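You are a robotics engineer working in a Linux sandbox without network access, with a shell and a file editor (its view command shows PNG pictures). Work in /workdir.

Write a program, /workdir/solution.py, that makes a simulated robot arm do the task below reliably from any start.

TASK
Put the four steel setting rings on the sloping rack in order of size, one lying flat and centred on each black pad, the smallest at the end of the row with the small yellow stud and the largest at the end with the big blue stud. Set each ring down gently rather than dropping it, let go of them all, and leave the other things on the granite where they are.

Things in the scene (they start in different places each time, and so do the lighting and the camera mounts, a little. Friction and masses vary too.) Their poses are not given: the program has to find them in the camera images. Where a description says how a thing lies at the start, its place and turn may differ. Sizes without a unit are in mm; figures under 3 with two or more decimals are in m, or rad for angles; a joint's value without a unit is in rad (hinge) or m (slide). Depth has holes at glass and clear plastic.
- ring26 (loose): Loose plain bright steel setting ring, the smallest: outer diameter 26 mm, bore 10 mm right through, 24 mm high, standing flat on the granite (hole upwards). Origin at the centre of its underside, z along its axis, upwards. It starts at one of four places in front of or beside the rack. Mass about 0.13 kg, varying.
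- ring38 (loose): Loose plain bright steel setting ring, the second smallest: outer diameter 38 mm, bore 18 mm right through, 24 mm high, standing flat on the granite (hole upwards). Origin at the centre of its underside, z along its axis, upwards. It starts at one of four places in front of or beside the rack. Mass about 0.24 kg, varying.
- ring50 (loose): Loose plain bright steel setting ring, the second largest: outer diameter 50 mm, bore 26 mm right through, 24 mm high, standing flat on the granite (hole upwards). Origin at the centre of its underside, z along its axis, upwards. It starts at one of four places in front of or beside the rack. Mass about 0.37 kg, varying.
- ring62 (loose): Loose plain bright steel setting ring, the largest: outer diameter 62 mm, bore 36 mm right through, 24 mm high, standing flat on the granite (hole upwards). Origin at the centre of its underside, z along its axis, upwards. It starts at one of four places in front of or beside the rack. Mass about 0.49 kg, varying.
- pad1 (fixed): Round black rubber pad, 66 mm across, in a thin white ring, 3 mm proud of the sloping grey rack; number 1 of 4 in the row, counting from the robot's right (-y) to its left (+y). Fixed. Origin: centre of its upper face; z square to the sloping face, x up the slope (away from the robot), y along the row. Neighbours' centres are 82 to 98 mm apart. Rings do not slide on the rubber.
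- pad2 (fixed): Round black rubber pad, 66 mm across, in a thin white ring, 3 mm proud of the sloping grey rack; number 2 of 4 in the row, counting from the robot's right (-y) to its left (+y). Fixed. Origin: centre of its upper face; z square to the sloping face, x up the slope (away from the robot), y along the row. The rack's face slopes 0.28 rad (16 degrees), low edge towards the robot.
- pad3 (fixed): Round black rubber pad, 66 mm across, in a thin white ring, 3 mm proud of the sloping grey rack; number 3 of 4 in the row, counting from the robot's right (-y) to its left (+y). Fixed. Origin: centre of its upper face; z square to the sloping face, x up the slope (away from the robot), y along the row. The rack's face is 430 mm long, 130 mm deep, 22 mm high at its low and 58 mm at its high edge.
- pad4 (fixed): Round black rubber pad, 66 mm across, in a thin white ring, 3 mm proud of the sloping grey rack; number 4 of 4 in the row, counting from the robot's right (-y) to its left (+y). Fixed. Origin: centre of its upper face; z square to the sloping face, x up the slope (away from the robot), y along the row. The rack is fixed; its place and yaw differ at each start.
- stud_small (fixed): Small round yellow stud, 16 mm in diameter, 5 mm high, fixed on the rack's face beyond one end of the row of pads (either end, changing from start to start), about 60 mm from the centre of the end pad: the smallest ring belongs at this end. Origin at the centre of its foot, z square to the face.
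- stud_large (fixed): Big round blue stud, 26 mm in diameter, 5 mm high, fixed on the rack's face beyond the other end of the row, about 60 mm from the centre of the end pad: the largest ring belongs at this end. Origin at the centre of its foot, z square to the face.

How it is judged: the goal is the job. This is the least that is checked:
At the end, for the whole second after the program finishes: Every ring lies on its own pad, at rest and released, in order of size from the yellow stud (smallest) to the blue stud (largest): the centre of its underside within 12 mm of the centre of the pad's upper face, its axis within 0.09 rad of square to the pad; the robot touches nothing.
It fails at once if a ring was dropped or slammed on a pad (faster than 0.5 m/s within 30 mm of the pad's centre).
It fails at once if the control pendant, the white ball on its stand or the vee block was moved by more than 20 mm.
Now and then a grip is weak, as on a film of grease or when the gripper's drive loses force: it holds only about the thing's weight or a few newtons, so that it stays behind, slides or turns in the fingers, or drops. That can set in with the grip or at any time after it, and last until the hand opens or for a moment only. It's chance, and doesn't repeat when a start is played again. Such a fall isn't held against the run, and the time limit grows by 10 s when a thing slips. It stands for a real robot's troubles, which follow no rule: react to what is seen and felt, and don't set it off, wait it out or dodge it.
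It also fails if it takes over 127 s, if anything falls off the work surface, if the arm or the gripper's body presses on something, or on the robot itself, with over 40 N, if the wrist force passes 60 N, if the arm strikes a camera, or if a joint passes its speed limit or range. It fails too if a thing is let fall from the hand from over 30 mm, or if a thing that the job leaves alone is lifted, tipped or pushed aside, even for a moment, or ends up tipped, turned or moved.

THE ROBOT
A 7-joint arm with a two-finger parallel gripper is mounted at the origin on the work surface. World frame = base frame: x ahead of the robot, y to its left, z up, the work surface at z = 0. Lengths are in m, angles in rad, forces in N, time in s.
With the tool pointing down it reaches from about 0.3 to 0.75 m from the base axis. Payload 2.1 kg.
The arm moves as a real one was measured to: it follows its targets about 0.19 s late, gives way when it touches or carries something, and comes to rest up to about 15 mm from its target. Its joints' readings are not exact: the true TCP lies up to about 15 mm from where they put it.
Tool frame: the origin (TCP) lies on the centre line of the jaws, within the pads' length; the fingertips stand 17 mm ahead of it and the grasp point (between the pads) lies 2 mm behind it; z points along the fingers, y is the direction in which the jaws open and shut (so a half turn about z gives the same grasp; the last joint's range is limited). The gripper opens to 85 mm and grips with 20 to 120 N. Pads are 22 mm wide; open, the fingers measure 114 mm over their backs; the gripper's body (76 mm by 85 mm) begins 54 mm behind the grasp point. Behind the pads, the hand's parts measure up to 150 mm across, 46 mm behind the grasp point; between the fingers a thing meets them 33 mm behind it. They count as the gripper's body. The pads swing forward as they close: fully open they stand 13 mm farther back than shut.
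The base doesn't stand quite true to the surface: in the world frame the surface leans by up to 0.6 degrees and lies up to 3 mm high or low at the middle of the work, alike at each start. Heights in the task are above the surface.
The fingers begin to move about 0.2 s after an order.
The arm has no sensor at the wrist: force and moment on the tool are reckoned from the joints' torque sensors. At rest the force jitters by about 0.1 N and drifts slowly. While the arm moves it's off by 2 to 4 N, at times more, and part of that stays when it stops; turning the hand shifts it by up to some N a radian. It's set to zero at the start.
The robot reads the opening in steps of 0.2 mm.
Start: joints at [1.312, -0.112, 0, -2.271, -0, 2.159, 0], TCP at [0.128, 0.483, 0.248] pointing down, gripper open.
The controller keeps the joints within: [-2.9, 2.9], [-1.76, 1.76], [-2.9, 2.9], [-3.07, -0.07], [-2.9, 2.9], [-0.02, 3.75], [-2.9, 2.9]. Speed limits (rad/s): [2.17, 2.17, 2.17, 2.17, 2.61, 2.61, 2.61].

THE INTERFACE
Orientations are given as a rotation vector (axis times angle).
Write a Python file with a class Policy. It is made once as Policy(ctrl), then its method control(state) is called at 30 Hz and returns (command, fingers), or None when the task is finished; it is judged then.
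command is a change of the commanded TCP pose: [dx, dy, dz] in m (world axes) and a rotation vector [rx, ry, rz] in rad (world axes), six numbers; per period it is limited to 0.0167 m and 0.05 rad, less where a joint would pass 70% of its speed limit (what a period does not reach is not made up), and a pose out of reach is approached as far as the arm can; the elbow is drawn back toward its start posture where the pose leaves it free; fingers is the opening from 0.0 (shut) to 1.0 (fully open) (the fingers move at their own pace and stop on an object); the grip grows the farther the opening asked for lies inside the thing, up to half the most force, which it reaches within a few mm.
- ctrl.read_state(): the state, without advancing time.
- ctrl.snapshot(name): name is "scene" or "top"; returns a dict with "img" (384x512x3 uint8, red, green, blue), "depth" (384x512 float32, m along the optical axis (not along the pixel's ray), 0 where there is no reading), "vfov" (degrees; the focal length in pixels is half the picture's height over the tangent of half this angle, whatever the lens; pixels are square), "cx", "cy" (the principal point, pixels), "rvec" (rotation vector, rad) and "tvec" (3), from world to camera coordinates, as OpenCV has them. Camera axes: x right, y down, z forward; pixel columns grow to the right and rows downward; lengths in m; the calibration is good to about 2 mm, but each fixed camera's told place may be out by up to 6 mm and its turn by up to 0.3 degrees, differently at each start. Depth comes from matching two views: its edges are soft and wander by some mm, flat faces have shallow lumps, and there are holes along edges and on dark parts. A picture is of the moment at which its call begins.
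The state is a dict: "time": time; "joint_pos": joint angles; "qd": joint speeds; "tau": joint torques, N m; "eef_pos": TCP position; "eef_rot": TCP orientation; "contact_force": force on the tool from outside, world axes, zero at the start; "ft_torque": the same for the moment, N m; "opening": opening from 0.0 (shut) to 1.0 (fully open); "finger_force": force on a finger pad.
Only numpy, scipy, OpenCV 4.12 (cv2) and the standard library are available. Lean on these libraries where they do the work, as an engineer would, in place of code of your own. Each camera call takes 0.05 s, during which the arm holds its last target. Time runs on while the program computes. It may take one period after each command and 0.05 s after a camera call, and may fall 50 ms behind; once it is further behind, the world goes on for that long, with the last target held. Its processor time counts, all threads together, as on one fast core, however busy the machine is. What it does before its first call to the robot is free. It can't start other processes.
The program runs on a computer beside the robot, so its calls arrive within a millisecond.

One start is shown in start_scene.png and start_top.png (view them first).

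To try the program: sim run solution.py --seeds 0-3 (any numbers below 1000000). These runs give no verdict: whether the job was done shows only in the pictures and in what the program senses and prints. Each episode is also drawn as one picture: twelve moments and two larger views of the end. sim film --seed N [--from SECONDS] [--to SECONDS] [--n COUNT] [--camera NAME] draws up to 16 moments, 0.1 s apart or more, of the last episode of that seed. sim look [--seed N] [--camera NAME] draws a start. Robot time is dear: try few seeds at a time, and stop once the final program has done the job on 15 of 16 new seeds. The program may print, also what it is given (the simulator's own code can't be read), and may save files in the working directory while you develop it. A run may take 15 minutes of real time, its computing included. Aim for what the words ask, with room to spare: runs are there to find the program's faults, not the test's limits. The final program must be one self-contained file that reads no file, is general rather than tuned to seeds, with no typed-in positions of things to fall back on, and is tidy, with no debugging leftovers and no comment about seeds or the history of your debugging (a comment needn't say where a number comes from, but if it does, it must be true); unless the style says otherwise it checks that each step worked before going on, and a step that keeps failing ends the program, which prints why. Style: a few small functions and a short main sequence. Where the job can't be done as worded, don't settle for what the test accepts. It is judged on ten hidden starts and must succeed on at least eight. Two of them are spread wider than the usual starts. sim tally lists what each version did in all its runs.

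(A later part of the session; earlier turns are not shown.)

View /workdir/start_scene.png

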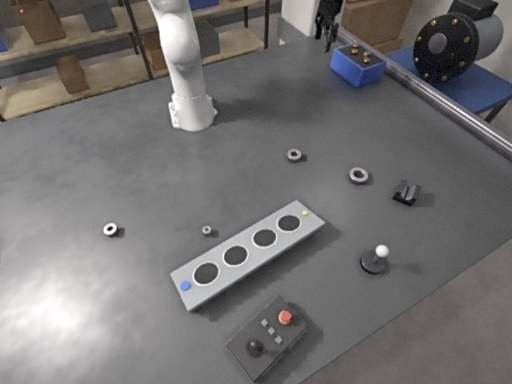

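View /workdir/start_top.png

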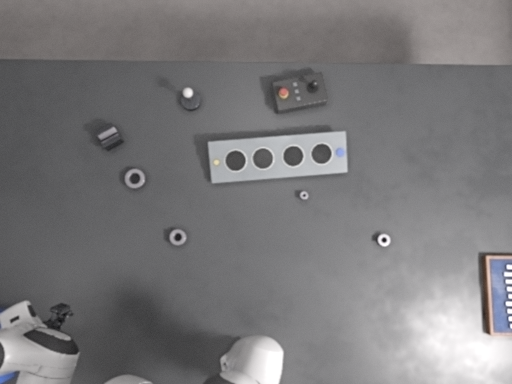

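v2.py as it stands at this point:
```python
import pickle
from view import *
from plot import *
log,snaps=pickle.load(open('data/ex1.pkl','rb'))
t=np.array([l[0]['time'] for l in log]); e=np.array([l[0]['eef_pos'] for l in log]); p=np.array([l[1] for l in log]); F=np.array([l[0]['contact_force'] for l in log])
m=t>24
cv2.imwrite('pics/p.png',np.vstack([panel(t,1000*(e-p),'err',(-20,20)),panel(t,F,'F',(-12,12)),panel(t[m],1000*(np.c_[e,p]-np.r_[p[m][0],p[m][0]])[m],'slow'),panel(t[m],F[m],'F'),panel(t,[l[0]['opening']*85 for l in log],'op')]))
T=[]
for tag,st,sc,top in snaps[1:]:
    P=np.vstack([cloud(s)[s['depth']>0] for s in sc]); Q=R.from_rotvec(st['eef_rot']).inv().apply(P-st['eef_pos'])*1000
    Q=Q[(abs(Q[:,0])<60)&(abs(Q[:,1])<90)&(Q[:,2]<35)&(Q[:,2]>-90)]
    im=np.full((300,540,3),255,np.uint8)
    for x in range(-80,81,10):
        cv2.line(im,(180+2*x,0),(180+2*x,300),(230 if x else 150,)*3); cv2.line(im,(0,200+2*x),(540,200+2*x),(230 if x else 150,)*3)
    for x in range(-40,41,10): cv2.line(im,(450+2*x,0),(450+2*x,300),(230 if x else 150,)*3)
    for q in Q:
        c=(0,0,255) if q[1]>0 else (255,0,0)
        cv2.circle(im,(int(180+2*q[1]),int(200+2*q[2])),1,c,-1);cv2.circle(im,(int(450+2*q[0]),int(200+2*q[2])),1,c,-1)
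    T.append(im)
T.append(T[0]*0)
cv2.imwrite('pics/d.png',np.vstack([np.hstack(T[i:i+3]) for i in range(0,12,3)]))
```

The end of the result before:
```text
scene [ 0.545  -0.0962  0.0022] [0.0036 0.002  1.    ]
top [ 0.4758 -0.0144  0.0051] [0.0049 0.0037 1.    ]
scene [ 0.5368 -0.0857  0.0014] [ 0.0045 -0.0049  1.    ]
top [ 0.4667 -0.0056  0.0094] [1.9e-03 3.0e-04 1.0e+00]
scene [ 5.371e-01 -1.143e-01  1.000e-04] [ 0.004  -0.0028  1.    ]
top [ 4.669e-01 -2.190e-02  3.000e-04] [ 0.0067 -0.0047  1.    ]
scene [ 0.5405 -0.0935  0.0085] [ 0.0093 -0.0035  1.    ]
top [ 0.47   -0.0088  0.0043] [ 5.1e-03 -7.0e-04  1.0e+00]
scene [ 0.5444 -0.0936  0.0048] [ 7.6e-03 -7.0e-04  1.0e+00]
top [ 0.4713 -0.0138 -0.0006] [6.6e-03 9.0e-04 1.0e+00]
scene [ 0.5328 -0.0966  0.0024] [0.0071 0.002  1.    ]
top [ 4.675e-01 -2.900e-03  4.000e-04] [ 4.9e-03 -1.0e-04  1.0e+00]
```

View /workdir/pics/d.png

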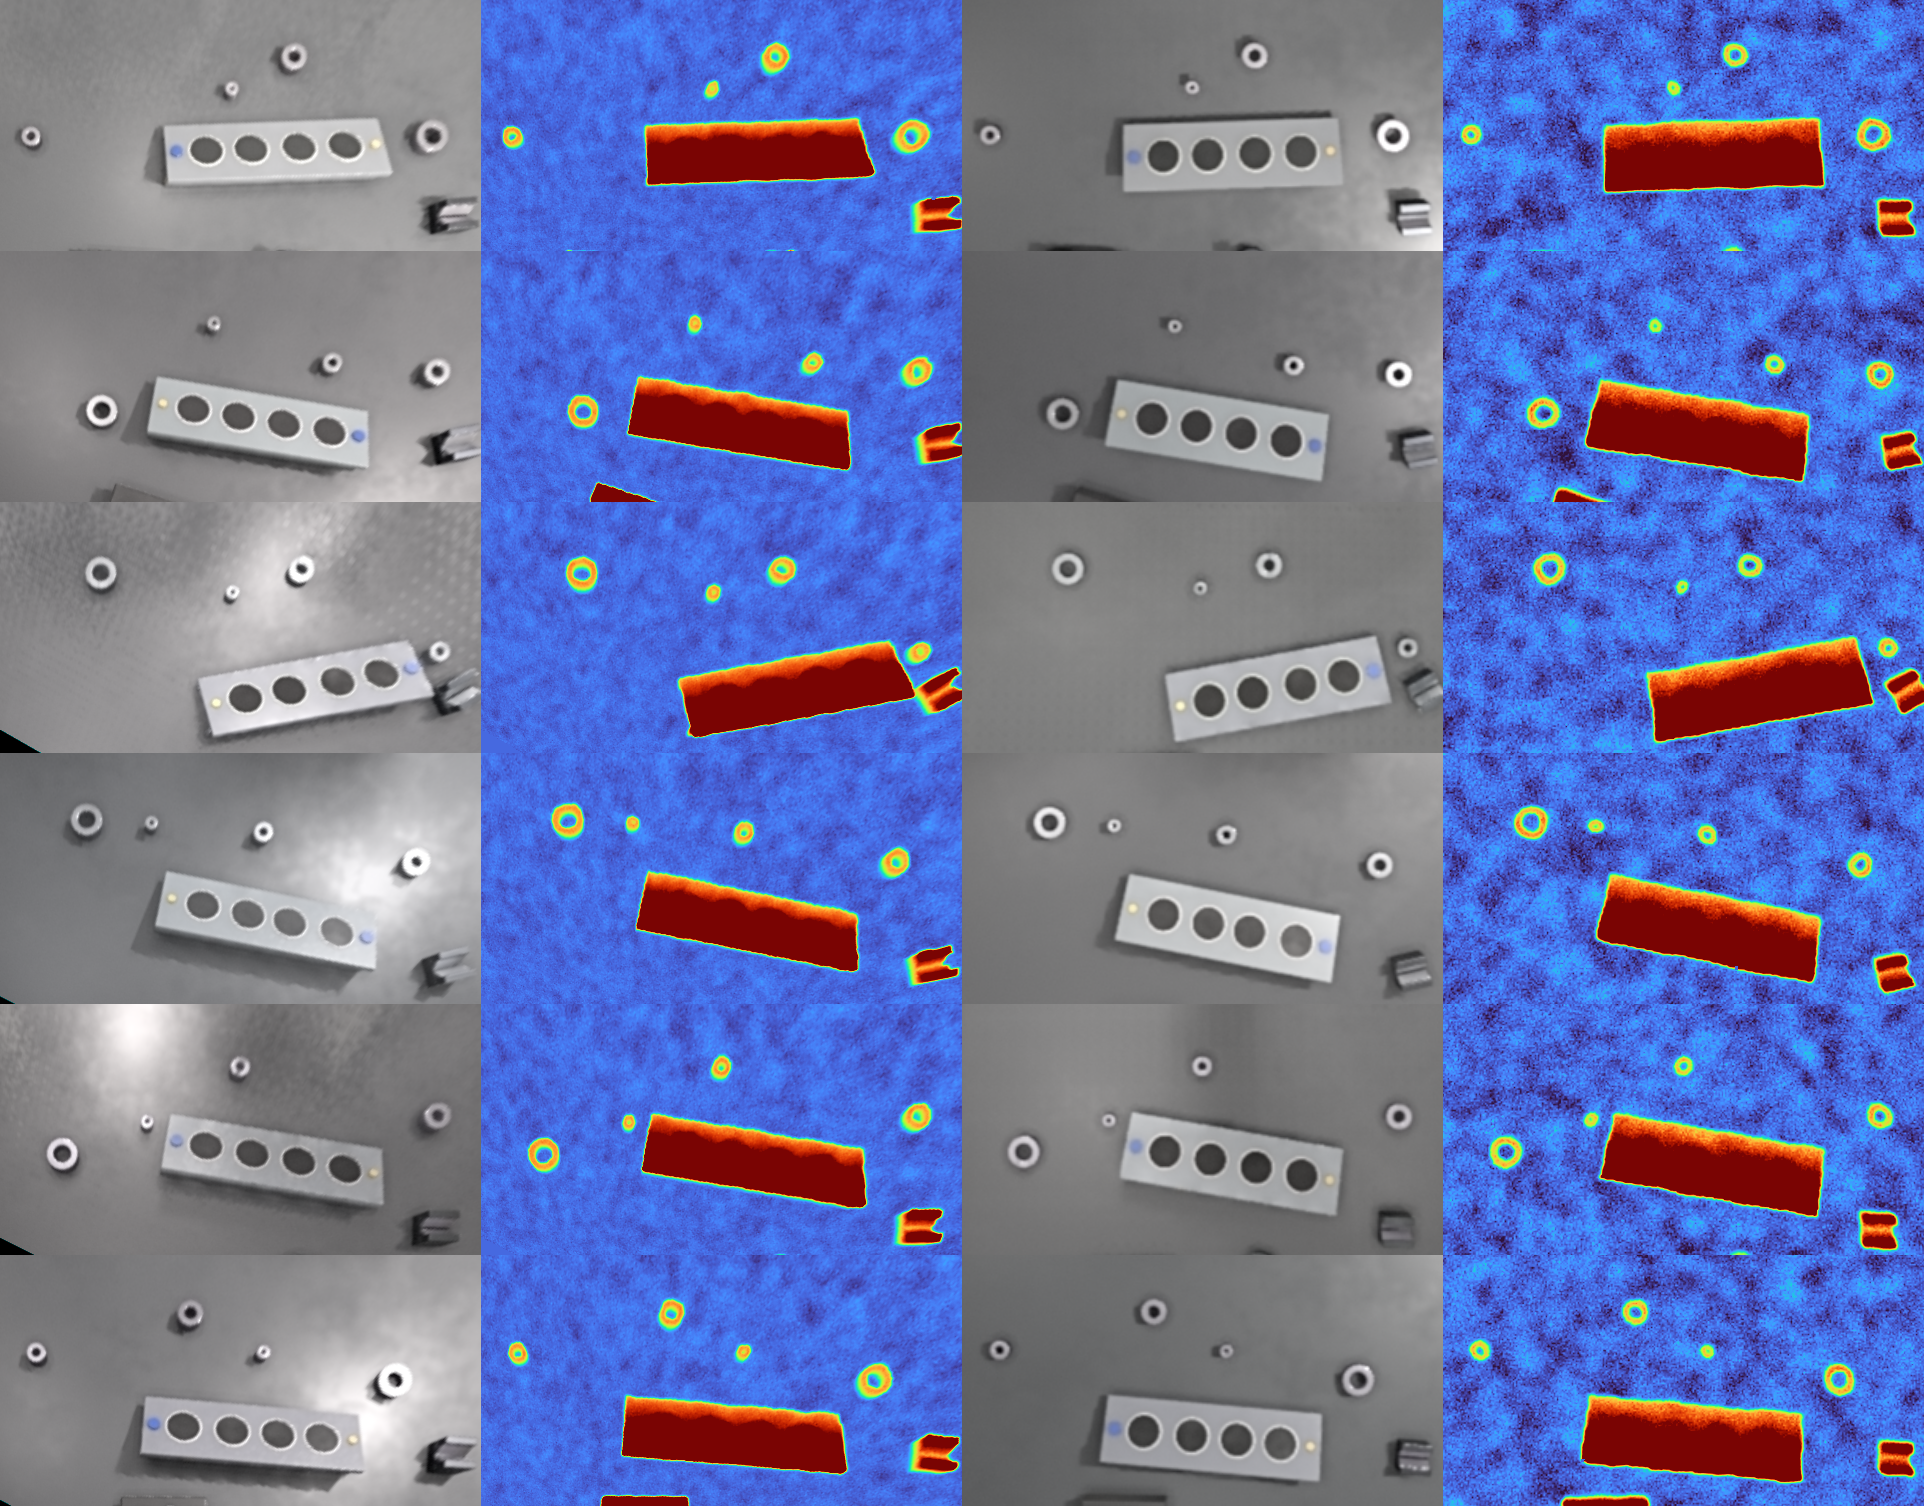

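```bash
cd /workdir; cat > solution.py <<'E'
"""Put four setting rings on the pads of a sloping rack, in order of size.

Positions are kept in the scene camera's frame, levelled so that the granite is z = 0.
The arm's own readings are off by up to 15 mm, so before each pick and each placing
the same camera measures where the fingers really are.
"""
from collections import deque, namedtuple

import cv2
import numpy as np
from scipy import ndimage
from scipy.spatial.transform import Rotation

BORES = {0.026: 0.010, 0.038: 0.018, 0.050: 0.026, 0.062: 0.036}  # by outer diameter
RING_HEIGHT = 0.024
PAD_RADIUS = 0.033
SLOPE = 0.28
STUD_DISTANCE = 0.060
FULL_OPENING = 0.085
FINGER_WIDTH = 0.022

DT = 1 / 30
LAG_STEPS = 6
UP = np.array([0.0, 0.0, 1.0])
WORK_CENTRE = np.array([0.5, 0.0, 0.0])
WORK_HALF = (0.32, 0.58)
COARSE, FINE = 0.002, 0.0005  # cell sizes of the search grids

TIP_CLEARANCE = 0.005  # fingertips above the ring's underside
JAW_GAP = 0.010  # each pad to the ring, on the way down
TOUCH_FORCE = 5.0
CENTRED = 0.005
ATTEMPTS = 4

Frame = namedtuple("Frame", "origin axes")  # the columns of axes are x, y, z


class StepFailed(Exception):
    """A step's check showed that it did not work."""


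def mm(value):
    return np.round(1000 * np.asarray(value), 1)


def frame_at(origin, z, x):
    """Frame with the given z axis and its x axis as near to x as that allows."""
    y = np.cross(z, x)
    y /= np.linalg.norm(y)
    return Frame(origin, np.column_stack([np.cross(y, z), y, z]))


def raised(frame, height):
    return Frame(frame.origin + height * frame.axes[:, 2], frame.axes)


def local(frame, points):
    return (points - frame.origin) @ frame.axes


def cells(half, cell):
    """The two coordinates of a grid centred on zero."""
    rows, cols = (round(h / cell) for h in half)
    return np.mgrid[-rows:rows + 1, -cols:cols + 1] * cell


def grid(frame, half, cell):
    """World points of a grid on the frame's xy plane."""
    return frame.origin + np.dstack(cells(half, cell)) @ frame.axes[:, :2].T


def fit_plane(points, tolerances):
    """Centre and upward normal of a plane, shedding outliers in rounds."""
    inliers = points
    for tolerance in tolerances:
        centre = inliers.mean(axis=0)
        normal = np.linalg.eigh(np.cov(inliers.T))[1][:, 0]
        inliers = points[np.abs((points - centre) @ normal) < tolerance]
    return centre, normal * np.sign(normal[2])


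# ---------------------------------------------------------------- vision

class Camera:
    """A fixed camera, with a pose that can be corrected, and its latest picture."""

    def __init__(self, ctrl, name):
        self.ctrl, self.name = ctrl, name
        shot = ctrl.snapshot(name)
        self.focal = shot["depth"].shape[0] / 2 / np.tan(np.radians(shot["vfov"]) / 2)
        self.centre = np.array([shot["cx"], shot["cy"]])
        axes = Rotation.from_rotvec(shot["rvec"]).as_matrix().T
        self.pose = Frame(-axes @ shot["tvec"], axes)
        v, u = np.indices(shot["depth"].shape)
        self.rays = np.dstack([(np.dstack([u, v]) - self.centre) / self.focal, np.ones(u.shape)])
        self.look()
        self.level()

    def look(self, count=3):
        """Average a few pictures and fill the depth holes from the nearest reading."""
        shots = [self.ctrl.snapshot(self.name) for _ in range(count)]
        self.colour = np.mean([s["img"] for s in shots], axis=0, dtype=np.float32)
        depths = np.array([s["depth"] for s in shots])
        readings = (depths > 0).sum(axis=0)
        nearest = ndimage.distance_transform_edt(readings == 0, return_distances=False, return_indices=True)
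        self.depth = (depths.sum(axis=0) / np.maximum(readings, 1))[tuple(nearest)]
        self.points = self.pose.origin + (self.rays * self.depth[..., None]) @ self.pose.axes.T

    def correct(self, turn, seen, wanted):
        """Turn the camera's pose and shift it so that the point seen comes to wanted."""
        matrix = turn.as_matrix()
        self.pose = Frame(matrix @ (self.pose.origin - seen) + wanted, matrix @ self.pose.axes)
        self.points = (self.points - seen) @ matrix.T + wanted

    def level(self):
        points = self.points[np.all(np.abs(self.points - WORK_CENTRE) < (*WORK_HALF, 0.025), axis=2)]
        centre, normal = fit_plane(points, (0.008, 0.005, 0.004, 0.004))
        self.correct(Rotation.align_vectors([UP], [normal])[0], centre, centre * [1, 1, 0])

    def sample(self, layer, points):
        """Values of an image layer at the pixels on which a grid of points falls."""
        inside = local(self.pose, points)
        pixels = (inside[..., :2] / inside[..., 2:] * self.focal + self.centre).astype(np.float32)
        return cv2.remap(layer.astype(np.float32), pixels, None, cv2.INTER_LINEAR, borderMode=cv2.BORDER_REPLICATE)

    def brightness(self, points):
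        return self.sample(self.colour.mean(axis=2), points)

    def relief(self, frame, points):
        """Height over the frame's xy plane of what is seen towards each point."""
        return self.sample((self.points - frame.origin) @ frame.axes[:, 2], points)


def match_annulus(image, inner, outer, cell):
    """Correlation, at every cell, of the image with a bright annulus on a dark ground."""
    reach = outer + 0.006
    radius = np.hypot(*cells((reach, reach), cell))
    template = ndimage.gaussian_filter(((radius > inner) & (radius < outer)).astype(np.float32), 0.0015 / cell)
    window = (radius <= reach) / np.float32(np.sum(radius <= reach))
    template = template - np.sum(template * window)
    image = image.astype(float) - image.mean()
    variance = cv2.filter2D(image ** 2, -1, window) - cv2.filter2D(image, -1, window) ** 2
    scale = np.sqrt((np.maximum(variance, 0) + 4) * np.sum(template ** 2 * window))
    return cv2.filter2D(image, -1, template * window) / scale


def peak(score, points):
    index = np.unravel_index(np.argmax(score), score.shape)
    return score[index], points[index]


def find_rack_face(camera):
    """Plane of the largest raised thing in the work area."""
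    table = Frame(WORK_CENTRE, np.eye(3))
    points = camera.sample(camera.points, grid(table, WORK_HALF, 2 * COARSE))
    labels, _ = ndimage.label(ndimage.binary_erosion((points[..., 2] > 0.015) & (points[..., 2] < 0.07), iterations=3))
    largest = labels == 1 + np.argmax(np.bincount(labels.ravel(), minlength=2)[1:])
    if largest.sum() < 1000:
        raise StepFailed(f"the {camera.name} camera does not see the rack")
    centre, normal = fit_plane(points[largest], (0.010, 0.006, 0.004, 0.004))
    return frame_at(centre, normal, UP)


def find_pads(camera):
    """The four pad centres, from -y to +y."""
    face = raised(find_rack_face(camera), 0.002)
    points = grid(face, (0.08, 0.25), 2 * FINE)
    score = -match_annulus(camera.brightness(points), -1, PAD_RADIUS, 2 * FINE)
    centres = []
    for _ in BORES:
        best, centre = peak(score, points)
        centres.append(ndimage.mean(points[..., 0], score > 9) * 0 + centre if False else centre)
        score[np.linalg.norm(points - centre, axis=2) < 2 * PAD_RADIUS] = -1
        if best < 0.6:
            raise StepFailed(f"the {camera.name} camera does not see all four pads")
    return np.array(sorted(centres, key=lambda centre: centre[1]))


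def survey_rack(scene, top):
    """Each ring's pad, by ring diameter. Also aligns the top camera with the scene camera."""
    centres, from_top = find_pads(scene), find_pads(top)
    row = centres[-1] - centres[0]
    row /= np.linalg.norm(row)
    top_row = from_top[-1] - from_top[0]
    yaw = np.arctan2(row[1], row[0]) - np.arctan2(top_row[1], top_row[0])
    middle = from_top.mean(axis=0)
    top.correct(Rotation.from_rotvec(yaw * UP), middle, np.r_[centres.mean(axis=0)[:2], middle[2]])

    def yellowness(point):
        red, green, blue = top.sample(top.colour, grid(Frame(point, np.eye(3)), (0.012, 0.012), COARSE)).mean(axis=(0, 1))
        return (red + green) / 2 - blue

    contrast = yellowness(centres[0] - STUD_DISTANCE * row) - yellowness(centres[-1] + STUD_DISTANCE * row)
    if abs(contrast) < 15:
        raise StepFailed("cannot tell the yellow stud from the blue one")
    normal = Rotation.from_rotvec(-SLOPE * row).apply(UP)
    pads = [frame_at(centre, normal, UP) for centre in centres]
    return dict(zip(sorted(BORES, reverse=contrast < 0), pads))


def match_ring(cameras, support, diameter, half, cell, with_depth=True):
    """Score and place of the best match for a ring lying flat on the support's plane."""
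    face = raised(support, RING_HEIGHT)
    border = diameter / 2 + 0.008
    points = grid(face, np.add(half, border), cell)
    layers = [camera.brightness(points) for camera in cameras]
    if with_depth:
        layers += [1000 * camera.relief(face, points).clip(-RING_HEIGHT, 0) for camera in cameras]
    score = np.mean([match_annulus(layer, BORES[diameter] / 2, diameter / 2, cell) for layer in layers], axis=0)
    inside = (slice(round(border / cell), -round(border / cell)),) * 2
    best, centre = peak(score[inside], points[inside])
    return best, raised(Frame(centre, support.axes), -RING_HEIGHT)
E
sed -i 's/centres.append(ndimage.*/centres.append(centre)/' solution.py
cat > t1.py <<'E'
import pickle,glob,time
from solution import *
class Fake:
    def __init__(s,d): s.d=d; s.i=0
    def snapshot(s,n): s.i+=1; return s.d[n][s.i%4]
for f in sorted(glob.glob('data/cap*')):
    c=Fake(pickle.load(open(f,'rb'))); t=time.process_time()
    sc,top=Camera(c,'scene'),Camera(c,'top')
    pads=survey_rack(sc,top); print(f,'t',time.process_time()-t)
    a,b=find_pads(sc),find_pads(top); print(mm(a).tolist(),mm(b-a).tolist(), np.arccos(find_rack_face(sc).axes[2,2]))
    print([ (d,mm(p.origin[1])) for d,p in pads.items()])
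    for d in BORES:
        t=time.process_time()
        s,r=match_ring([sc,top],Frame(WORK_CENTRE,np.eye(3)),d,WORK_HALF,COARSE); t=time.process_time()-t
        o=[match_ring([k],r,d,(.008,.008),FINE,w) for k,w in((sc,False),(top,False))]
        print(d,round(s,2),mm(r.origin),[(round(x[0],2),mm(x[1].origin-r.origin)[:2]) for x in o],'others',[round(match_ring([sc,top],r,e,(.02,.02),COARSE)[0],2) for e in BORES],round(t,2))
E
OMP_NUM_THREADS=1 OPENBLAS_NUM_THREADS=1 python3 t1.py | sed 's/np.float64//g;s/array//g'
```

```text
data/cap0_872.pkl t 0.215964518
[[608.1, -72.7, 43.4], [604.9, 14.2, 43.2], [601.4, 108.2, 42.9], [598.1, 198.1, 42.6]] [[-0.0, -0.6, -1.0], [-0.1, 0.4, -0.8], [-0.1, 0.4, -0.5], [-0.2, 0.4, -0.2]] 0.2732842147694026
[(0.062, (-72.7)), (0.05, (14.2)), (0.038, (108.2)), (0.026, (198.1))]
0.026 0.84 [476. -16.   0.] [((0.9), ([0., 0.])), ((0.96), ([-0.5,  0. ]))] others [(0.84), (0.22), (0.14), (0.15)] 0.17
0.038 0.86 [ 572. -420.    0.] [((0.92), ([-0.5,  1.5])), ((0.93), ([ 0. , -0.5]))] others [(0.2), (0.86), (0.31), (0.08)] 0.16
0.05 0.84 [412. 108.   0.] [((0.88), ([0.5, 0.5])), ((0.93), ([-1. ,  0.5]))] others [(0.28), (0.31), (0.84), (0.37)] 0.17
0.062 0.81 [570. 384.   0.] [((0.83), ([1.5, 0.5])), ((0.92), ([0.5, 2.5]))] others [(0.29), (0.16), (0.3), (0.81)] 0.19
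data/cap1_869.pkl t 0.24016712400000007
[[622.3, -97.2, 43.1], [636.9, -9.4, 43.1], [651.5, 78.4, 43.1], [666.3, 168.2, 43.1]] [[-0.2, -0.8, -0.2], [-0.6, -0.7, -0.2], [0.2, 0.2, 0.1], [-0.4, -0.7, 0.1]] 0.26918672652646275
[(0.026, (-97.2)), (0.038, (-9.4)), (0.05, (78.4)), (0.062, (168.2))]
0.026 0.83 [442. -52.   0.] [((0.86), ([1.5, 0. ])), ((0.96), ([0.5, 0. ]))] others [(0.83), (0.23), (0.15), (0.16)] 0.18
0.038 0.77 [520. 184.   0.] [((0.88), ([2., 1.])), ((0.91), ([1. , 1.5]))] others [(0.22), (0.77), (0.29), (0.07)] 0.2
0.05 0.82 [540. 396.   0.] [((0.88), ([ 0.5, -1.5])), ((0.89), ([-1. , -0.5]))] others [(0.29), (0.23), (0.82), (0.43)] 0.21
0.062 0.88 [ 618. -278.    0.] [((0.95), ([-0.5,  1. ])), ((0.93), ([-0.5,  1.5]))] others [(0.3), (0.19), (0.31), (0.88)] 0.2
data/cap2_866.pkl t 0.23464367700000022
[[697.7, 3.3, 43.0], [681.8, 88.8, 43.0], [665.4, 182.4, 43.2], [649.5, 267.9, 43.2]] [[-0.6, -0.9, -0.8], [0.6, -0.7, -0.3], [-0.3, 0.1, -0.3], [-0.1, 0.2, -0.0]] 0.2714154532202258
[(0.026, (3.3)), (0.038, (88.8)), (0.05, (182.4)), (0.062, (267.9))]
0.026 0.76 [478. -14.   0.] [((0.82), ([ 0. , -0.5])), ((0.92), ([ 0., -1.]))] others [(0.76), (0.2), (0.12), (0.13)] 0.19
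0.038 0.82 [598. 400.   0.] [((0.94), ([-0.5, -0.5])), ((0.92), ([0. , 0.5]))] others [(0.23), (0.82), (0.29), (0.08)] 0.2
0.05 0.81 [432. 122.   0.] [((0.8), ([1., 1.])), ((0.92), ([0., 1.]))] others [(0.32), (0.36), (0.81), (0.32)] 0.2
0.062 0.9 [ 440. -280.    0.] [((0.96), ([0., 1.])), ((0.96), ([-1.5,  0. ]))] others [(0.29), (0.19), (0.3), (0.9)] 0.2
data/cap3_868.pkl t 0.24101563199999987
[[610.6, -79.2, 43.3], [629.1, 8.8, 43.5], [644.4, 90.4, 43.3], [662.7, 182.6, 43.3]] [[0.8, -0.1, -0.3], [-0.9, 0.2, -0.9], [0.3, -0.0, -0.6], [0.5, -0.1, -0.6]] 0.2731593273899703
[(0.026, (-79.2)), (0.038, (8.8)), (0.05, (90.4)), (0.062, (182.6))]
0.026 0.86 [ 438. -178.    0.] [((0.92), ([-0.5,  1. ])), ((0.97), ([-1. , -0.5]))] others [(0.86), (0.22), (0.14), (0.15)] 0.19
0.038 0.84 [456.  46.   0.] [((0.94), ([0.5, 0.5])), ((0.91), ([-1.,  0.]))] others [(0.19), (0.84), (0.32), (0.08)] 0.19
0.05 0.79 [516. 352.   0.] [((0.68), ([1., 0.])), ((0.93), ([-0.5,  1. ]))] others [(0.3), (0.34), (0.79), (0.34)] 0.2
0.062 0.89 [ 432. -308.    0.] [((0.93), ([0., 1.])), ((0.97), ([-1.,  0.]))] others [(0.29), (0.2), (0.24), (0.89)] 0.21
data/cap4_2227.pkl t 0.2741614539999997
[[591.6, -72.7, 43.6], [606.9, 18.1, 43.6], [622.1, 107.8, 43.6], [636.5, 198.6, 43.3]] [[0.3, 0.1, -0.2], [-0.1, -0.8, -0.4], [-0.2, 0.2, -0.7], [0.4, -0.9, -0.7]] 0.2706250202579499
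[(0.062, (-72.7)), (0.05, (18.1)), (0.038, (107.8)), (0.026, (198.6))]
0.026 0.8 [ 534. -186.    0.] [((0.81), ([-1. , -0.5])), ((0.95), ([0., 0.]))] others [(0.8), (0.21), (0.14), (0.15)] 0.19
0.038 0.86 [424.   0.   0.] [((0.9), ([-0.5, -0.5])), ((0.95), ([0., 0.]))] others [(0.21), (0.86), (0.31), (0.08)] 0.2
0.05 0.84 [522. 394.   0.] [((0.89), ([0. , 0.5])), ((0.93), ([1. , 0.5]))] others [(0.28), (0.3), (0.84), (0.37)] 0.2
0.062 0.9 [ 598. -356.    0.] [((0.95), ([-0.5, -0.5])), ((0.96), ([-0.5,  0. ]))] others [(0.28), (0.18), (0.25), (0.9)] 0.2
data/cap5_2230.pkl t 0.23591048099999945
[[649.3, -117.0, 43.6], [657.3, -22.3, 43.6], [663.9, 66.5, 43.4], [671.2, 152.1, 43.4]] [[-0.2, -0.7, -1.3], [-0.3, -0.7, -1.0], [0.7, 0.2, -0.5], [-0.2, 0.3, -0.5]] 0.2722500011540474
[(0.062, (-117.0)), (0.05, (-22.3)), (0.038, (66.5)), (0.026, (152.1))]
0.026 0.84 [492.  46.   0.] [((0.88), ([0. , 1.5])), ((0.93), ([0. , 0.5]))] others [(0.84), (0.19), (0.12), (0.15)] 0.19
0.038 0.86 [ 494. -408.    0.] [((0.93), ([-0.5, -0.5])), ((0.94), ([-1.5,  0. ]))] others [(0.18), (0.86), (0.32), (0.09)] 0.15
0.05 0.84 [ 414. -100.    0.] [((0.83), ([1., 1.])), ((0.91), ([0. , 0.5]))] others [(0.27), (0.24), (0.84), (0.39)] 0.16
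0.062 0.8 [548. 310.   0.] [((0.67), ([ 1. , -0.5])), ((0.91), ([-0.5,  1. ]))] others [(0.32), (0.15), (0.31), (0.8)] 0.16
```

```bash
cd /workdir; cat >> solution.py <<'E'


def find_ring(cameras, supports, diameter):
    """Frame at the underside of a ring that lies flat on one of the (plane, half size) supports."""
    matches = [match_ring(cameras, plane, diameter, half, COARSE) for plane, half in supports]
    score, ring = max(matches, key=lambda match: match[0])
    if score < 0.55:
        raise StepFailed(f"no ring of this size is seen lying flat (best match {score:.2f})")
    return match_ring(cameras, ring, diameter, (0.004, 0.004), FINE, with_depth=False)[1]


def tip_reach(opening):
    """How far the fingertips stand ahead of the TCP; they swing on an arc as they close."""
    return np.sqrt(0.0575 ** 2 - (opening / 2 - 0.0055) ** 2) - 0.0402


def find_fingers(camera, tips, opening):
    """True place of the point between the fingertips, for a hand whose x axis faces the camera."""
    for _ in range(3):
        x, y, z = local(tips, camera.points).reshape(-1, 3).T
        shanks = (np.abs(x) < 0.04) & (np.abs(np.abs(y) - opening / 2 - 0.005) < 0.022) & (z > 0.018) & (z < 0.040)
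        if shanks.sum() < 12:
            raise StepFailed("the camera does not see the fingers")
        front = np.percentile(x[shanks], 85)
        face = Frame(tips.origin + front * tips.axes[:, 0], tips.axes[:, [1, 2, 0]])
        points = grid(Frame(face.origin + 0.02 * tips.axes[:, 2], face.axes), (opening / 2 + 0.045, 0.055), 2 * FINE)
        outline = (1 + camera.relief(face, points) / 0.05).clip(0, 1).astype(np.float32)
        across, along = cells((opening / 2 + 0.020, 0.030), 2 * FINE)
        behind_pad, above_tip = np.abs(across) - opening / 2, along + 0.015
        template = (behind_pad > 0) & (behind_pad < 0.0075 + 0.14 * above_tip) & (above_tip > 0)
        template = ndimage.gaussian_filter(template.astype(np.float32), 2)
        score = cv2.matchTemplate(outline, template, cv2.TM_CCOEFF_NORMED)
        rows, cols = (n // 2 for n in template.shape)
        best, centre = peak(score, points[rows:-rows, cols:-cols])
        tips = Frame(centre - tips.axes @ [FINGER_WIDTH / 2, 0, 0.015], tips.axes)
    return best, tips.origin


def clearance(ring, opening, obstacles):
    """Least distance between the obstacles and the fingers standing round the ring."""
    x, y, z = np.abs(local(ring, obstacles)).T
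    finger = [x - FINGER_WIDTH / 2, np.abs(y - opening / 2 - 0.006) - 0.006, 0 * z]
    knuckles = [x - 0.020, y - opening / 2 - 0.033, 0.045 - z]
    return min(np.linalg.norm(np.maximum(box, 0), axis=0).min(initial=0.02) for box in (finger, knuckles))


def choose_grasp(ring, diameter, camera):
    """The ring's frame, turned so that the fingers keep clear of what stands round it."""
    x, y, z = local(ring, camera.points).transpose(2, 0, 1)
    distance = np.hypot(x, y)
    obstacles = camera.points[(distance > diameter / 2 + 0.007) & (distance < 0.11) & (z > 0.010) & (z < 0.15)]
    outward = frame_at(ring.origin, ring.axes[:, 2], ring.origin * [1, 1, 0])
    turns = Rotation.from_rotvec(np.outer(np.arange(-1.8, 1.8, 0.05), UP))
    grasps = [Frame(ring.origin, outward.axes @ turn) for turn in turns.as_matrix()]
    return grasps, obstacles


# ---------------------------------------------------------------- motion

class Arm:
    """Moves the hand. Its poses are TCP frames with z pointing back from the fingertips."""

    FLIP = np.diag([1.0, -1.0, -1.0])

    def __init__(self, state):
        self.state = state
        self.offset = np.zeros(3)  # true TCP less the arm's reading
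        self.target = self.sent = self.reading()
        self.recent = deque([self.target] * LAG_STEPS, maxlen=LAG_STEPS)
        self.trim = np.zeros(6)  # takes up friction and sag
        self.fingers = FULL_OPENING
        self.holding = None

    def reading(self):
        return Frame(self.state["eef_pos"], Rotation.from_rotvec(self.state["eef_rot"]).as_matrix() @ self.FLIP)

    def pose(self):
        reading = self.reading()
        return Frame(reading.origin + self.offset, reading.axes)

    def opening(self):
        return self.state["opening"] * FULL_OPENING

    @staticmethod
    def difference(a, b):
        return np.r_[a.origin - b.origin, Rotation.from_matrix(a.axes @ b.axes.T).as_rotvec()]

    def step(self, trimming=True):
        """One control period. The trim integrates the error against the delayed target."""
        if trimming and np.all(np.abs(self.difference(self.target, self.recent[0])) < np.repeat([0.015, 0.05], 3)):
            limit = np.repeat([0.005, 0.02], 3)
            self.trim += 0.09 * self.difference(self.recent[0], self.reading()).clip(-limit, limit)
            self.trim = self.trim.clip(-5 * limit, 5 * limit)
        self.recent.append(self.target)
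        order = Frame(self.target.origin + self.trim[:3],
                      Rotation.from_rotvec(self.trim[3:]).as_matrix() @ self.target.axes)
        command, self.sent = self.difference(order, self.sent), order
        yield command, self.fingers / FULL_OPENING
        if self.holding and self.opening() < self.holding - 0.004:
            self.holding = None
            raise StepFailed("the ring slipped out of the fingers")

    def wait(self, seconds, trimming=True):
        for _ in range(round(seconds / DT)):
            yield from self.step(trimming)

    def move(self, goal, speed=0.25):
        """Smooth move on an arc round the base, at the given mean speed."""
        start, end = self.target, Frame(goal.origin - self.offset, goal.axes)
        a, b = (np.array([np.hypot(x, y), np.arctan2(y, x), z]) for x, y, z in (start.origin, end.origin))
        change = self.difference(end, start)
        seconds = max(np.linalg.norm(change[:3]) / speed, np.linalg.norm(change[3:]) / 0.8, abs(b[1] - a[1]) / 0.6, 0.5)
        for phase in np.linspace(0, np.pi, round(seconds / DT) + 1)[1:]:
            share = (1 - np.cos(phase)) / 2
            radius, angle, height = a + share * (b - a)
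            self.target = Frame(np.array([radius * np.cos(angle), radius * np.sin(angle), height]),
                                Rotation.from_rotvec(share * change[3:]).as_matrix() @ start.axes)
            yield from self.step()

    def settle(self, tolerance=0.001):
        """Wait, for 1.5 s at most, until the hand is at its target."""
        yield from self.wait(0.2)
        for _ in range(40):
            if np.linalg.norm(self.target.origin - self.reading().origin) < tolerance:
                return
            yield from self.step()

    def descend(self, distance, speed):
        """Go down along the hand's axis; stop and return True on touching something."""
        axis = self.target.axes[:, 2]
        forces = []
        for _ in range(round(distance / speed / DT)):
            self.target = raised(self.target, -speed * DT)
            yield from self.step()
            forces.append(self.state["contact_force"] @ axis)
            if forces[-1] - np.median(forces[-30:]) > TOUCH_FORCE:
                self.target = self.recent[0]
                return True
        return False


# ---------------------------------------------------------------- the job

def facing(frame, camera):
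    return frame_at(frame.origin, frame.axes[:, 2], camera.pose.origin - frame.origin)


def calibrate(arm, scene):
    """Correct the arm's offset from where the camera sees the fingers."""
    yield from arm.settle(0.002)
    tips = raised(arm.pose(), -tip_reach(arm.opening()))
    scene.look()
    score, seen = find_fingers(scene, tips, arm.opening())
    arm.offset = arm.offset + seen - tips.origin
    print("  t %.1f calib %.2f" % (arm.state["time"], score), mm(arm.offset))


def rise(arm, height):
    pose = arm.pose()
    if pose.origin[2] < height:
        goal = Frame(arm.target.origin + arm.offset, arm.target.axes)
        yield from arm.move(raised(goal, height - goal.origin[2]), 0.1)


def pick(arm, scene, top, ring, diameter):
    opening = min(diameter + 2 * JAW_GAP, FULL_OPENING)
    grasps, obstacles = choose_grasp(ring, diameter, top)
    view = facing(ring, scene)
    grasp = max(grasps, key=lambda g: clearance(g, opening, obstacles) + 0.003 * g.axes[:, 0] @ view.axes[:, 0])
    print("  clearance", mm(clearance(grasp, opening, obstacles)), "turn", np.arccos(grasp.axes[:, 0] @ view.axes[:, 0]))
    arm.fingers = opening
    yield from arm.move(raised(view, 0.095))
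    yield from calibrate(arm, scene)
    yield from arm.move(raised(grasp, 0.095))
    yield from arm.move(raised(grasp, RING_HEIGHT + 0.012 + tip_reach(opening)), 0.08)
    yield from arm.settle()
    scene.look()
    touched = yield from arm.descend(RING_HEIGHT + 0.030, 0.025)
    error = local(grasp, arm.pose().origin) - [0, 0, tip_reach(opening)]
    print("  touch", touched, mm(error))
    if not touched or error[2] > 0.012:
        raise StepFailed("the fingers did not find the surface beside the ring")
    arm.offset = arm.offset - error[2] * grasp.axes[:, 2]
    yield from arm.move(raised(grasp, TIP_CLEARANCE + tip_reach(diameter)))
    yield from arm.settle()
    arm.fingers = diameter - 0.010
    yield from arm.wait(0.7, trimming=False)
    print("  grip", mm(arm.opening()), arm.state["finger_force"], mm(local(grasp, arm.pose().origin)))
    if abs(arm.opening() - diameter) > 0.003:
        raise StepFailed(f"the fingers closed to {mm(arm.opening())} mm")
    arm.holding = diameter
    yield from rise(arm, 0.115)


def place(arm, scene, pad, diameter):
    seat = raised(facing(pad, scene), TIP_CLEARANCE + tip_reach(diameter))
    yield from arm.move(raised(seat, 0.055), 0.18)
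    yield from calibrate(arm, scene)
    yield from arm.move(raised(seat, 0.012), 0.06)
    yield from arm.settle()
    scene.look()
    touched = yield from arm.descend(0.030, 0.015)
    print("  touch", touched, mm(local(seat, arm.pose().origin)))
    if not touched:
        raise StepFailed("the ring did not meet the pad")
    yield from arm.wait(0.2, trimming=False)
    arm.holding = None
    arm.fingers = diameter + 0.012
    yield from arm.wait(0.6, trimming=False)
    yield from arm.move(raised(seat, 0.065), 0.08)


def job(ctrl, arm):
    scene, top = Camera(ctrl, "scene"), Camera(ctrl, "top")
    pads = survey_rack(scene, top)
    table = (Frame(WORK_CENTRE, np.eye(3)), WORK_HALF)
    rings = {d: find_ring([scene, top], [table], d) for d in pads}
    for diameter, pad in pads.items():
        print("ring", mm(diameter), mm(rings[diameter].origin), mm(pad.origin))
        try:
            yield from pick(arm, scene, top, rings[diameter], diameter)
            yield from place(arm, scene, pad, diameter)
        except StepFailed as failure:
            print("  FAILED", failure, arm.state["time"])
            yield from arm.wait(1)
            yield from rise(arm, 0.13)
        yield from arm.wait(0.2)
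        scene.look()
        score, ring = match_ring([scene], pad, diameter, (0.02, 0.02), FINE)
        print("  seated %.2f" % score, mm(local(pad, ring.origin)))


class Policy:
    def __init__(self, ctrl):
        self.arm = Arm(ctrl.read_state())
        self.steps = job(ctrl, self.arm)

    def control(self, state):
        self.arm.state = state
        return next(self.steps, None)
E
cat > rec_tail.py <<'E'

import pickle as _pk, os as _os
_P=Policy
class _Rec:
    def __init__(s,c): s.c=c; s.shots=[]
    def read_state(s): return s.c.read_state()
    def snapshot(s,n):
        st=s.c.read_state(); r=s.c.snapshot(n); s.shots.append((n,st,r)); return r
class Policy(_P):
    def __init__(s,c):
        s.rec=_Rec(c); s.log=[]; _P.__init__(s,s.rec)
    def dump(s):
        k='%d'%(abs(s.rec.shots[0][2]['tvec'][0])*1e6)
        _pk.dump((s.log,s.rec.shots),open('/workdir/data/run_%s.pkl'%k,'wb')); return k
    def control(s,st):
        try: r=_P.control(s,st)
        except Exception:
            print('rec',s.dump()); raise
        s.log.append((st,s.arm.target.origin.copy(),s.arm.offset.copy(),s.arm.trim.copy(),s.arm.fingers))
        if r is None: print('rec',s.dump())
        return r
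E
cat > go.sh <<'E'
cat solution.py rec_tail.py > dev.py; sim run dev.py --seeds $1
E
cat > t2.py <<'E'
import pickle
from solution import *
log,snaps=pickle.load(open('data/ex1.pkl','rb'))
class Fake:
    def __init__(s): s.d=snaps[0][2]; s.i=0
    def snapshot(s,n): s.i+=1; return s.d[s.i%3]
c=Fake(); sc=Camera(c,'scene')
for tag,st,S,_ in snaps[1:]:
    c.d=S; sc.look(); a=Arm(st); tips=raised(a.pose(),-tip_reach(a.opening()))
    f=facing(tips,sc)
    try: s,p=find_fingers(sc,tips,a.opening()); print(tag,round(np.arccos(f.axes[:,0]@tips.axes[:,0]),2),round(s,2),mm(p-tips.origin))
    except StepFailed as e: print(e)
E
python3 t2.py
```

```text
open 0.85 0.71 [-15.    0.7 -12.9]
shut 0.84 0.81 [-11.8  -3.   -8.8]
open 0.48 0.81 [-11.1   1.2  -5.8]
shut 0.47 0.83 [-10.1   1.2  -2.8]
open 0.3 0.84 [-11.4   5.7  -6.7]
shut 0.3 0.86 [-8.4  4.2 -2.8]
open 1.27 0.44 [-14.8   2.7 -16.7]
shut 1.27 0.69 [-2.7 -2.7  1. ]
open 0.24 0.77 [-8.2  9.9 -7.1]
shut 0.25 0.78 [-7.  11.  -3.1]
rack 0.39 0.9 [-10.2   2.1  -7.9]
```

```bash
cd /workdir; time sh go.sh 0-2
```

```text
seed 0: stopped at 71.63 s: the force at the wrist passed 60 N (71.63 s, 0.72 s of it while the program computed)
  peaks (forces smoothed over 0.04 s; joint_speed as a share of its limit): {'wrist_N': 65.1, 'joint_speed': 0.6}
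  printed:
    ring 26.0 [ 437.5 -178.     0. ] [610.9 -78.9  43.4]
      clearance 20.0 turn 0.0049978088685701345
      t 4.4 calib 0.89 [-9.   7.9 -8. ]
      touch True [-0.4  0.4  1.2]
      grip 23.8 58.97826511412859 [-0.3  0.2 22.2]
      t 13.7 calib 0.61 [-10.3   6.1  -7.4]
      touch True [-3.5 -0.9  3.3]
      seated 0.59 [-2. -2. -0.]
    ring 38.0 [456.   46.5   0. ] [628.9   9.3  43.4]
      clearance 20.0 turn 0.021288533565282857
      t 20.7 calib 0.94 [-12.1   4.8  -7.4]
      touch True [0.3 0.1 0.8]
      grip 35.5 60.05686819553375 [-1.7 -1.5 21.3]
      t 30.5 calib 0.50 [-10.5   3.6  -4.5]
      touch True [-2.3 -1.6  5.8]
      seated 0.71 [-3.5 -0.5 -0. ]
    ring 50.0 [516.  352.5   0. ] [644.3  89.9  43.2]
      clearance 20.0 turn 6.722086245568195e-05
      t 38.1 calib 0.91 [-12.8   5.1 -10.5]
      touch True [-0.1 -1.9 -0.3]
      grip 47.9 62.53116449341178 [ 0.3  0.4 20.8]
      t 47.1 calib 0.48 [-14.4   4.3  13.1]
      touch True [-6.7 -6.  25.3]
      seated 0.67 [-11.   2.   0.]
    ring 62.0 [ 431.5 -307.5    0. ] [663.1 182.   43.2]
      clearance 20.0 turn 0.011565792504820024
      t 55.9 calib 0.84 [-8.2  8.4 -2.9]
      touch True [ 0.4 -0.2  7.5]
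      grip 59.2 68.03308733738959 [-2.4  2.6 17.8]
      t 67.5 calib 0.48 [-13.4   3.7   9.3]
      touch True [ 1.9  0.7 22.6]
seed 1: stopped at 76.35 s: the program stopped with an error, or used up its computing time (76.35 s, 0.75 s of it while the program computed)
  peaks (forces smoothed over 0.04 s; joint_speed as a share of its limit): {'wrist_N': 58.07, 'joint_speed': 0.5}
  printed:
    Traceback (most recent call last):
      File "/workdir/dev.py", line 472, in control
        if r is None: print('rec',s.dump())
                                  ~~~~~~^^
      File "/workdir/dev.py", line 466, in dump
        _pk.dump((s.log,s.rec.shots),open('/workdir/data/run_%s.pkl'%k,'wb')); return k
        ~~~~~~~~^^^^^^^^^^^^^^^^^^^^^^^^^^^^^^^^^^^^^^^^^^^^^^^^^^^^^^^^^^^^^
    OSError: [Errno 27] File too large
    ring 26.0 [478. -15.   0.] [697.5   3.3  42.9]
      clearance 20.0 turn 0.01409288760984879
      t 4.0 calib 0.90 [-6.   6.3 -6. ]
      touch True [0.1 0.6 2.5]
      grip 23.8 59.010071977972984 [-1.5 -0.6 22.3]
      t 13.5 calib 0.58 [-5.3  7.9 -7.2]
      touch True [-2.7 -1.7  3.7]
      seated 0.73 [-2.5 -2.  -0. ]
    ring 38.0 [597.5 400.    0. ] [681.7  88.8  42.9]
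      clearance 13.9 turn 0.8302718119488479
      t 21.7 calib 0.93 [-9.1  6.5 -9.2]
      touch True [-2.6 -3.1  1.6]
      grip 36.0 60.09168226271868 [ 0.6  0.5 21.6]
      t 32.5 calib 0.48 [-8.5  5.9  1.8]
      touch True [-0.   1.  12.9]
      seated 0.74 [-1. -1. -0.]
    ring 50.0 [432.5 122.5   0. ] [665.3 182.4  43.1]
      clearance 20.0 turn 0.008623696957435537
      t 39.8 calib 0.92 [-7.4  3.8 -7.2]
      touch True [0.1 0.4 0.9]
      grip 47.9 62.66987029463053 [-1.8 -2.3 20.1]
      t 50.3 calib 0.46 [-10.3   2.6   8.7]
      touch True [-0.8 -0.9 20.4]
      seated 0.71 [1.  3.5 0. ]
    ring 62.0 [ 439.5 -280.     0. ] [649.5 268.   43.1]
      clearance 20.0 turn 0.011779001390152498
      t 59.2 calib 0.87 [-2.2  9.2 -4.3]
      touch True [ 0.3 -0.4  5.8]
      grip 60.3 65.9313314978499 [-2.9  3.  17.9]
      t 71.0 calib 0.47 [-9.7  2.3  7.2]
      touch True [ 1.1 -0.9 17. ]
      seated 0.70 [ 4.5  4.5 -0. ]
seed 2: stopped at 73.93 s: the force at the wrist passed 60 N (73.93 s, 0.43 s of it while the program computed)
  peaks (forces smoothed over 0.04 s; joint_speed as a share of its limit): {'wrist_N': 68.21, 'joint_speed': 0.58}
  printed:
    ring 26.0 [443. -52.   0.] [622.5 -97.1  43.1]
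      clearance 20.0 turn 0.004688424904038794
      t 3.7 calib 0.95 [ -9.8  10.3 -10. ]
      touch True [-1.  -0.1 -1.7]
      grip 23.2 60.22642247378826 [-0.   0.1 22.3]
      t 13.0 calib 0.68 [-8.1  9.8 -6.7]
      touch True [-3.4 -0.4  3.8]
      seated 0.53 [-5.5  1.  -0. ]
    ring 38.0 [521.5 185.5   0. ] [637.   -9.3  43.1]
      clearance 20.0 turn 0.005765818197573687
      t 20.9 calib 0.94 [-9.4  9.7 -7.7]
      touch True [-1.6 -2.4  1.4]
      grip 35.3 60.66203869879246 [ 0.7  1.2 22. ]
      t 31.8 calib 0.50 [-13.3   8.5  12.8]
      touch True [-2.2 -2.7 24.2]
      seated 0.39 [-2.5  1.5  0. ]
    ring 50.0 [539.5 395.    0. ] [651.5  78.5  43.1]
      clearance 20.0 turn 0.0110073947573248
      t 40.5 calib 0.84 [-11.8   6.3  -4.2]
      touch True [ 0.4 -0.3  6.9]
      grip 48.1 62.47461460501654 [-0.1 -2.8 19.8]
      t 50.6 calib 0.48 [-13.3   8.6   8.1]
      touch True [-6.5 -6.7 20.1]
      seated 0.51 [-1.5  8.  -0. ]
    ring 62.0 [ 617.5 -277.     0. ] [666.1 167.3  43.1]
      clearance 20.0 turn 0.0044093337540599496
      t 59.0 calib 0.71 [-3.5 14.4 -4. ]
      touch True [0.1 1.  7.9]
      grip 59.4 36.10917781828903 [-2.6  1.3 17.7]
      t 69.8 calib 0.54 [-13.6   6.1   8.7]
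      touch True [-6.2 -9.3 25.7]
seed 0 drawn, picture: /workdir/pics/film_10_0.png
seed 1 drawn, picture: /workdir/pics/film_10_1.png
seed 2 drawn, picture: /workdir/pics/film_10_2.png
3 run

real	1m30.855s
user	0m0.031s
sys	0m0.010s
```

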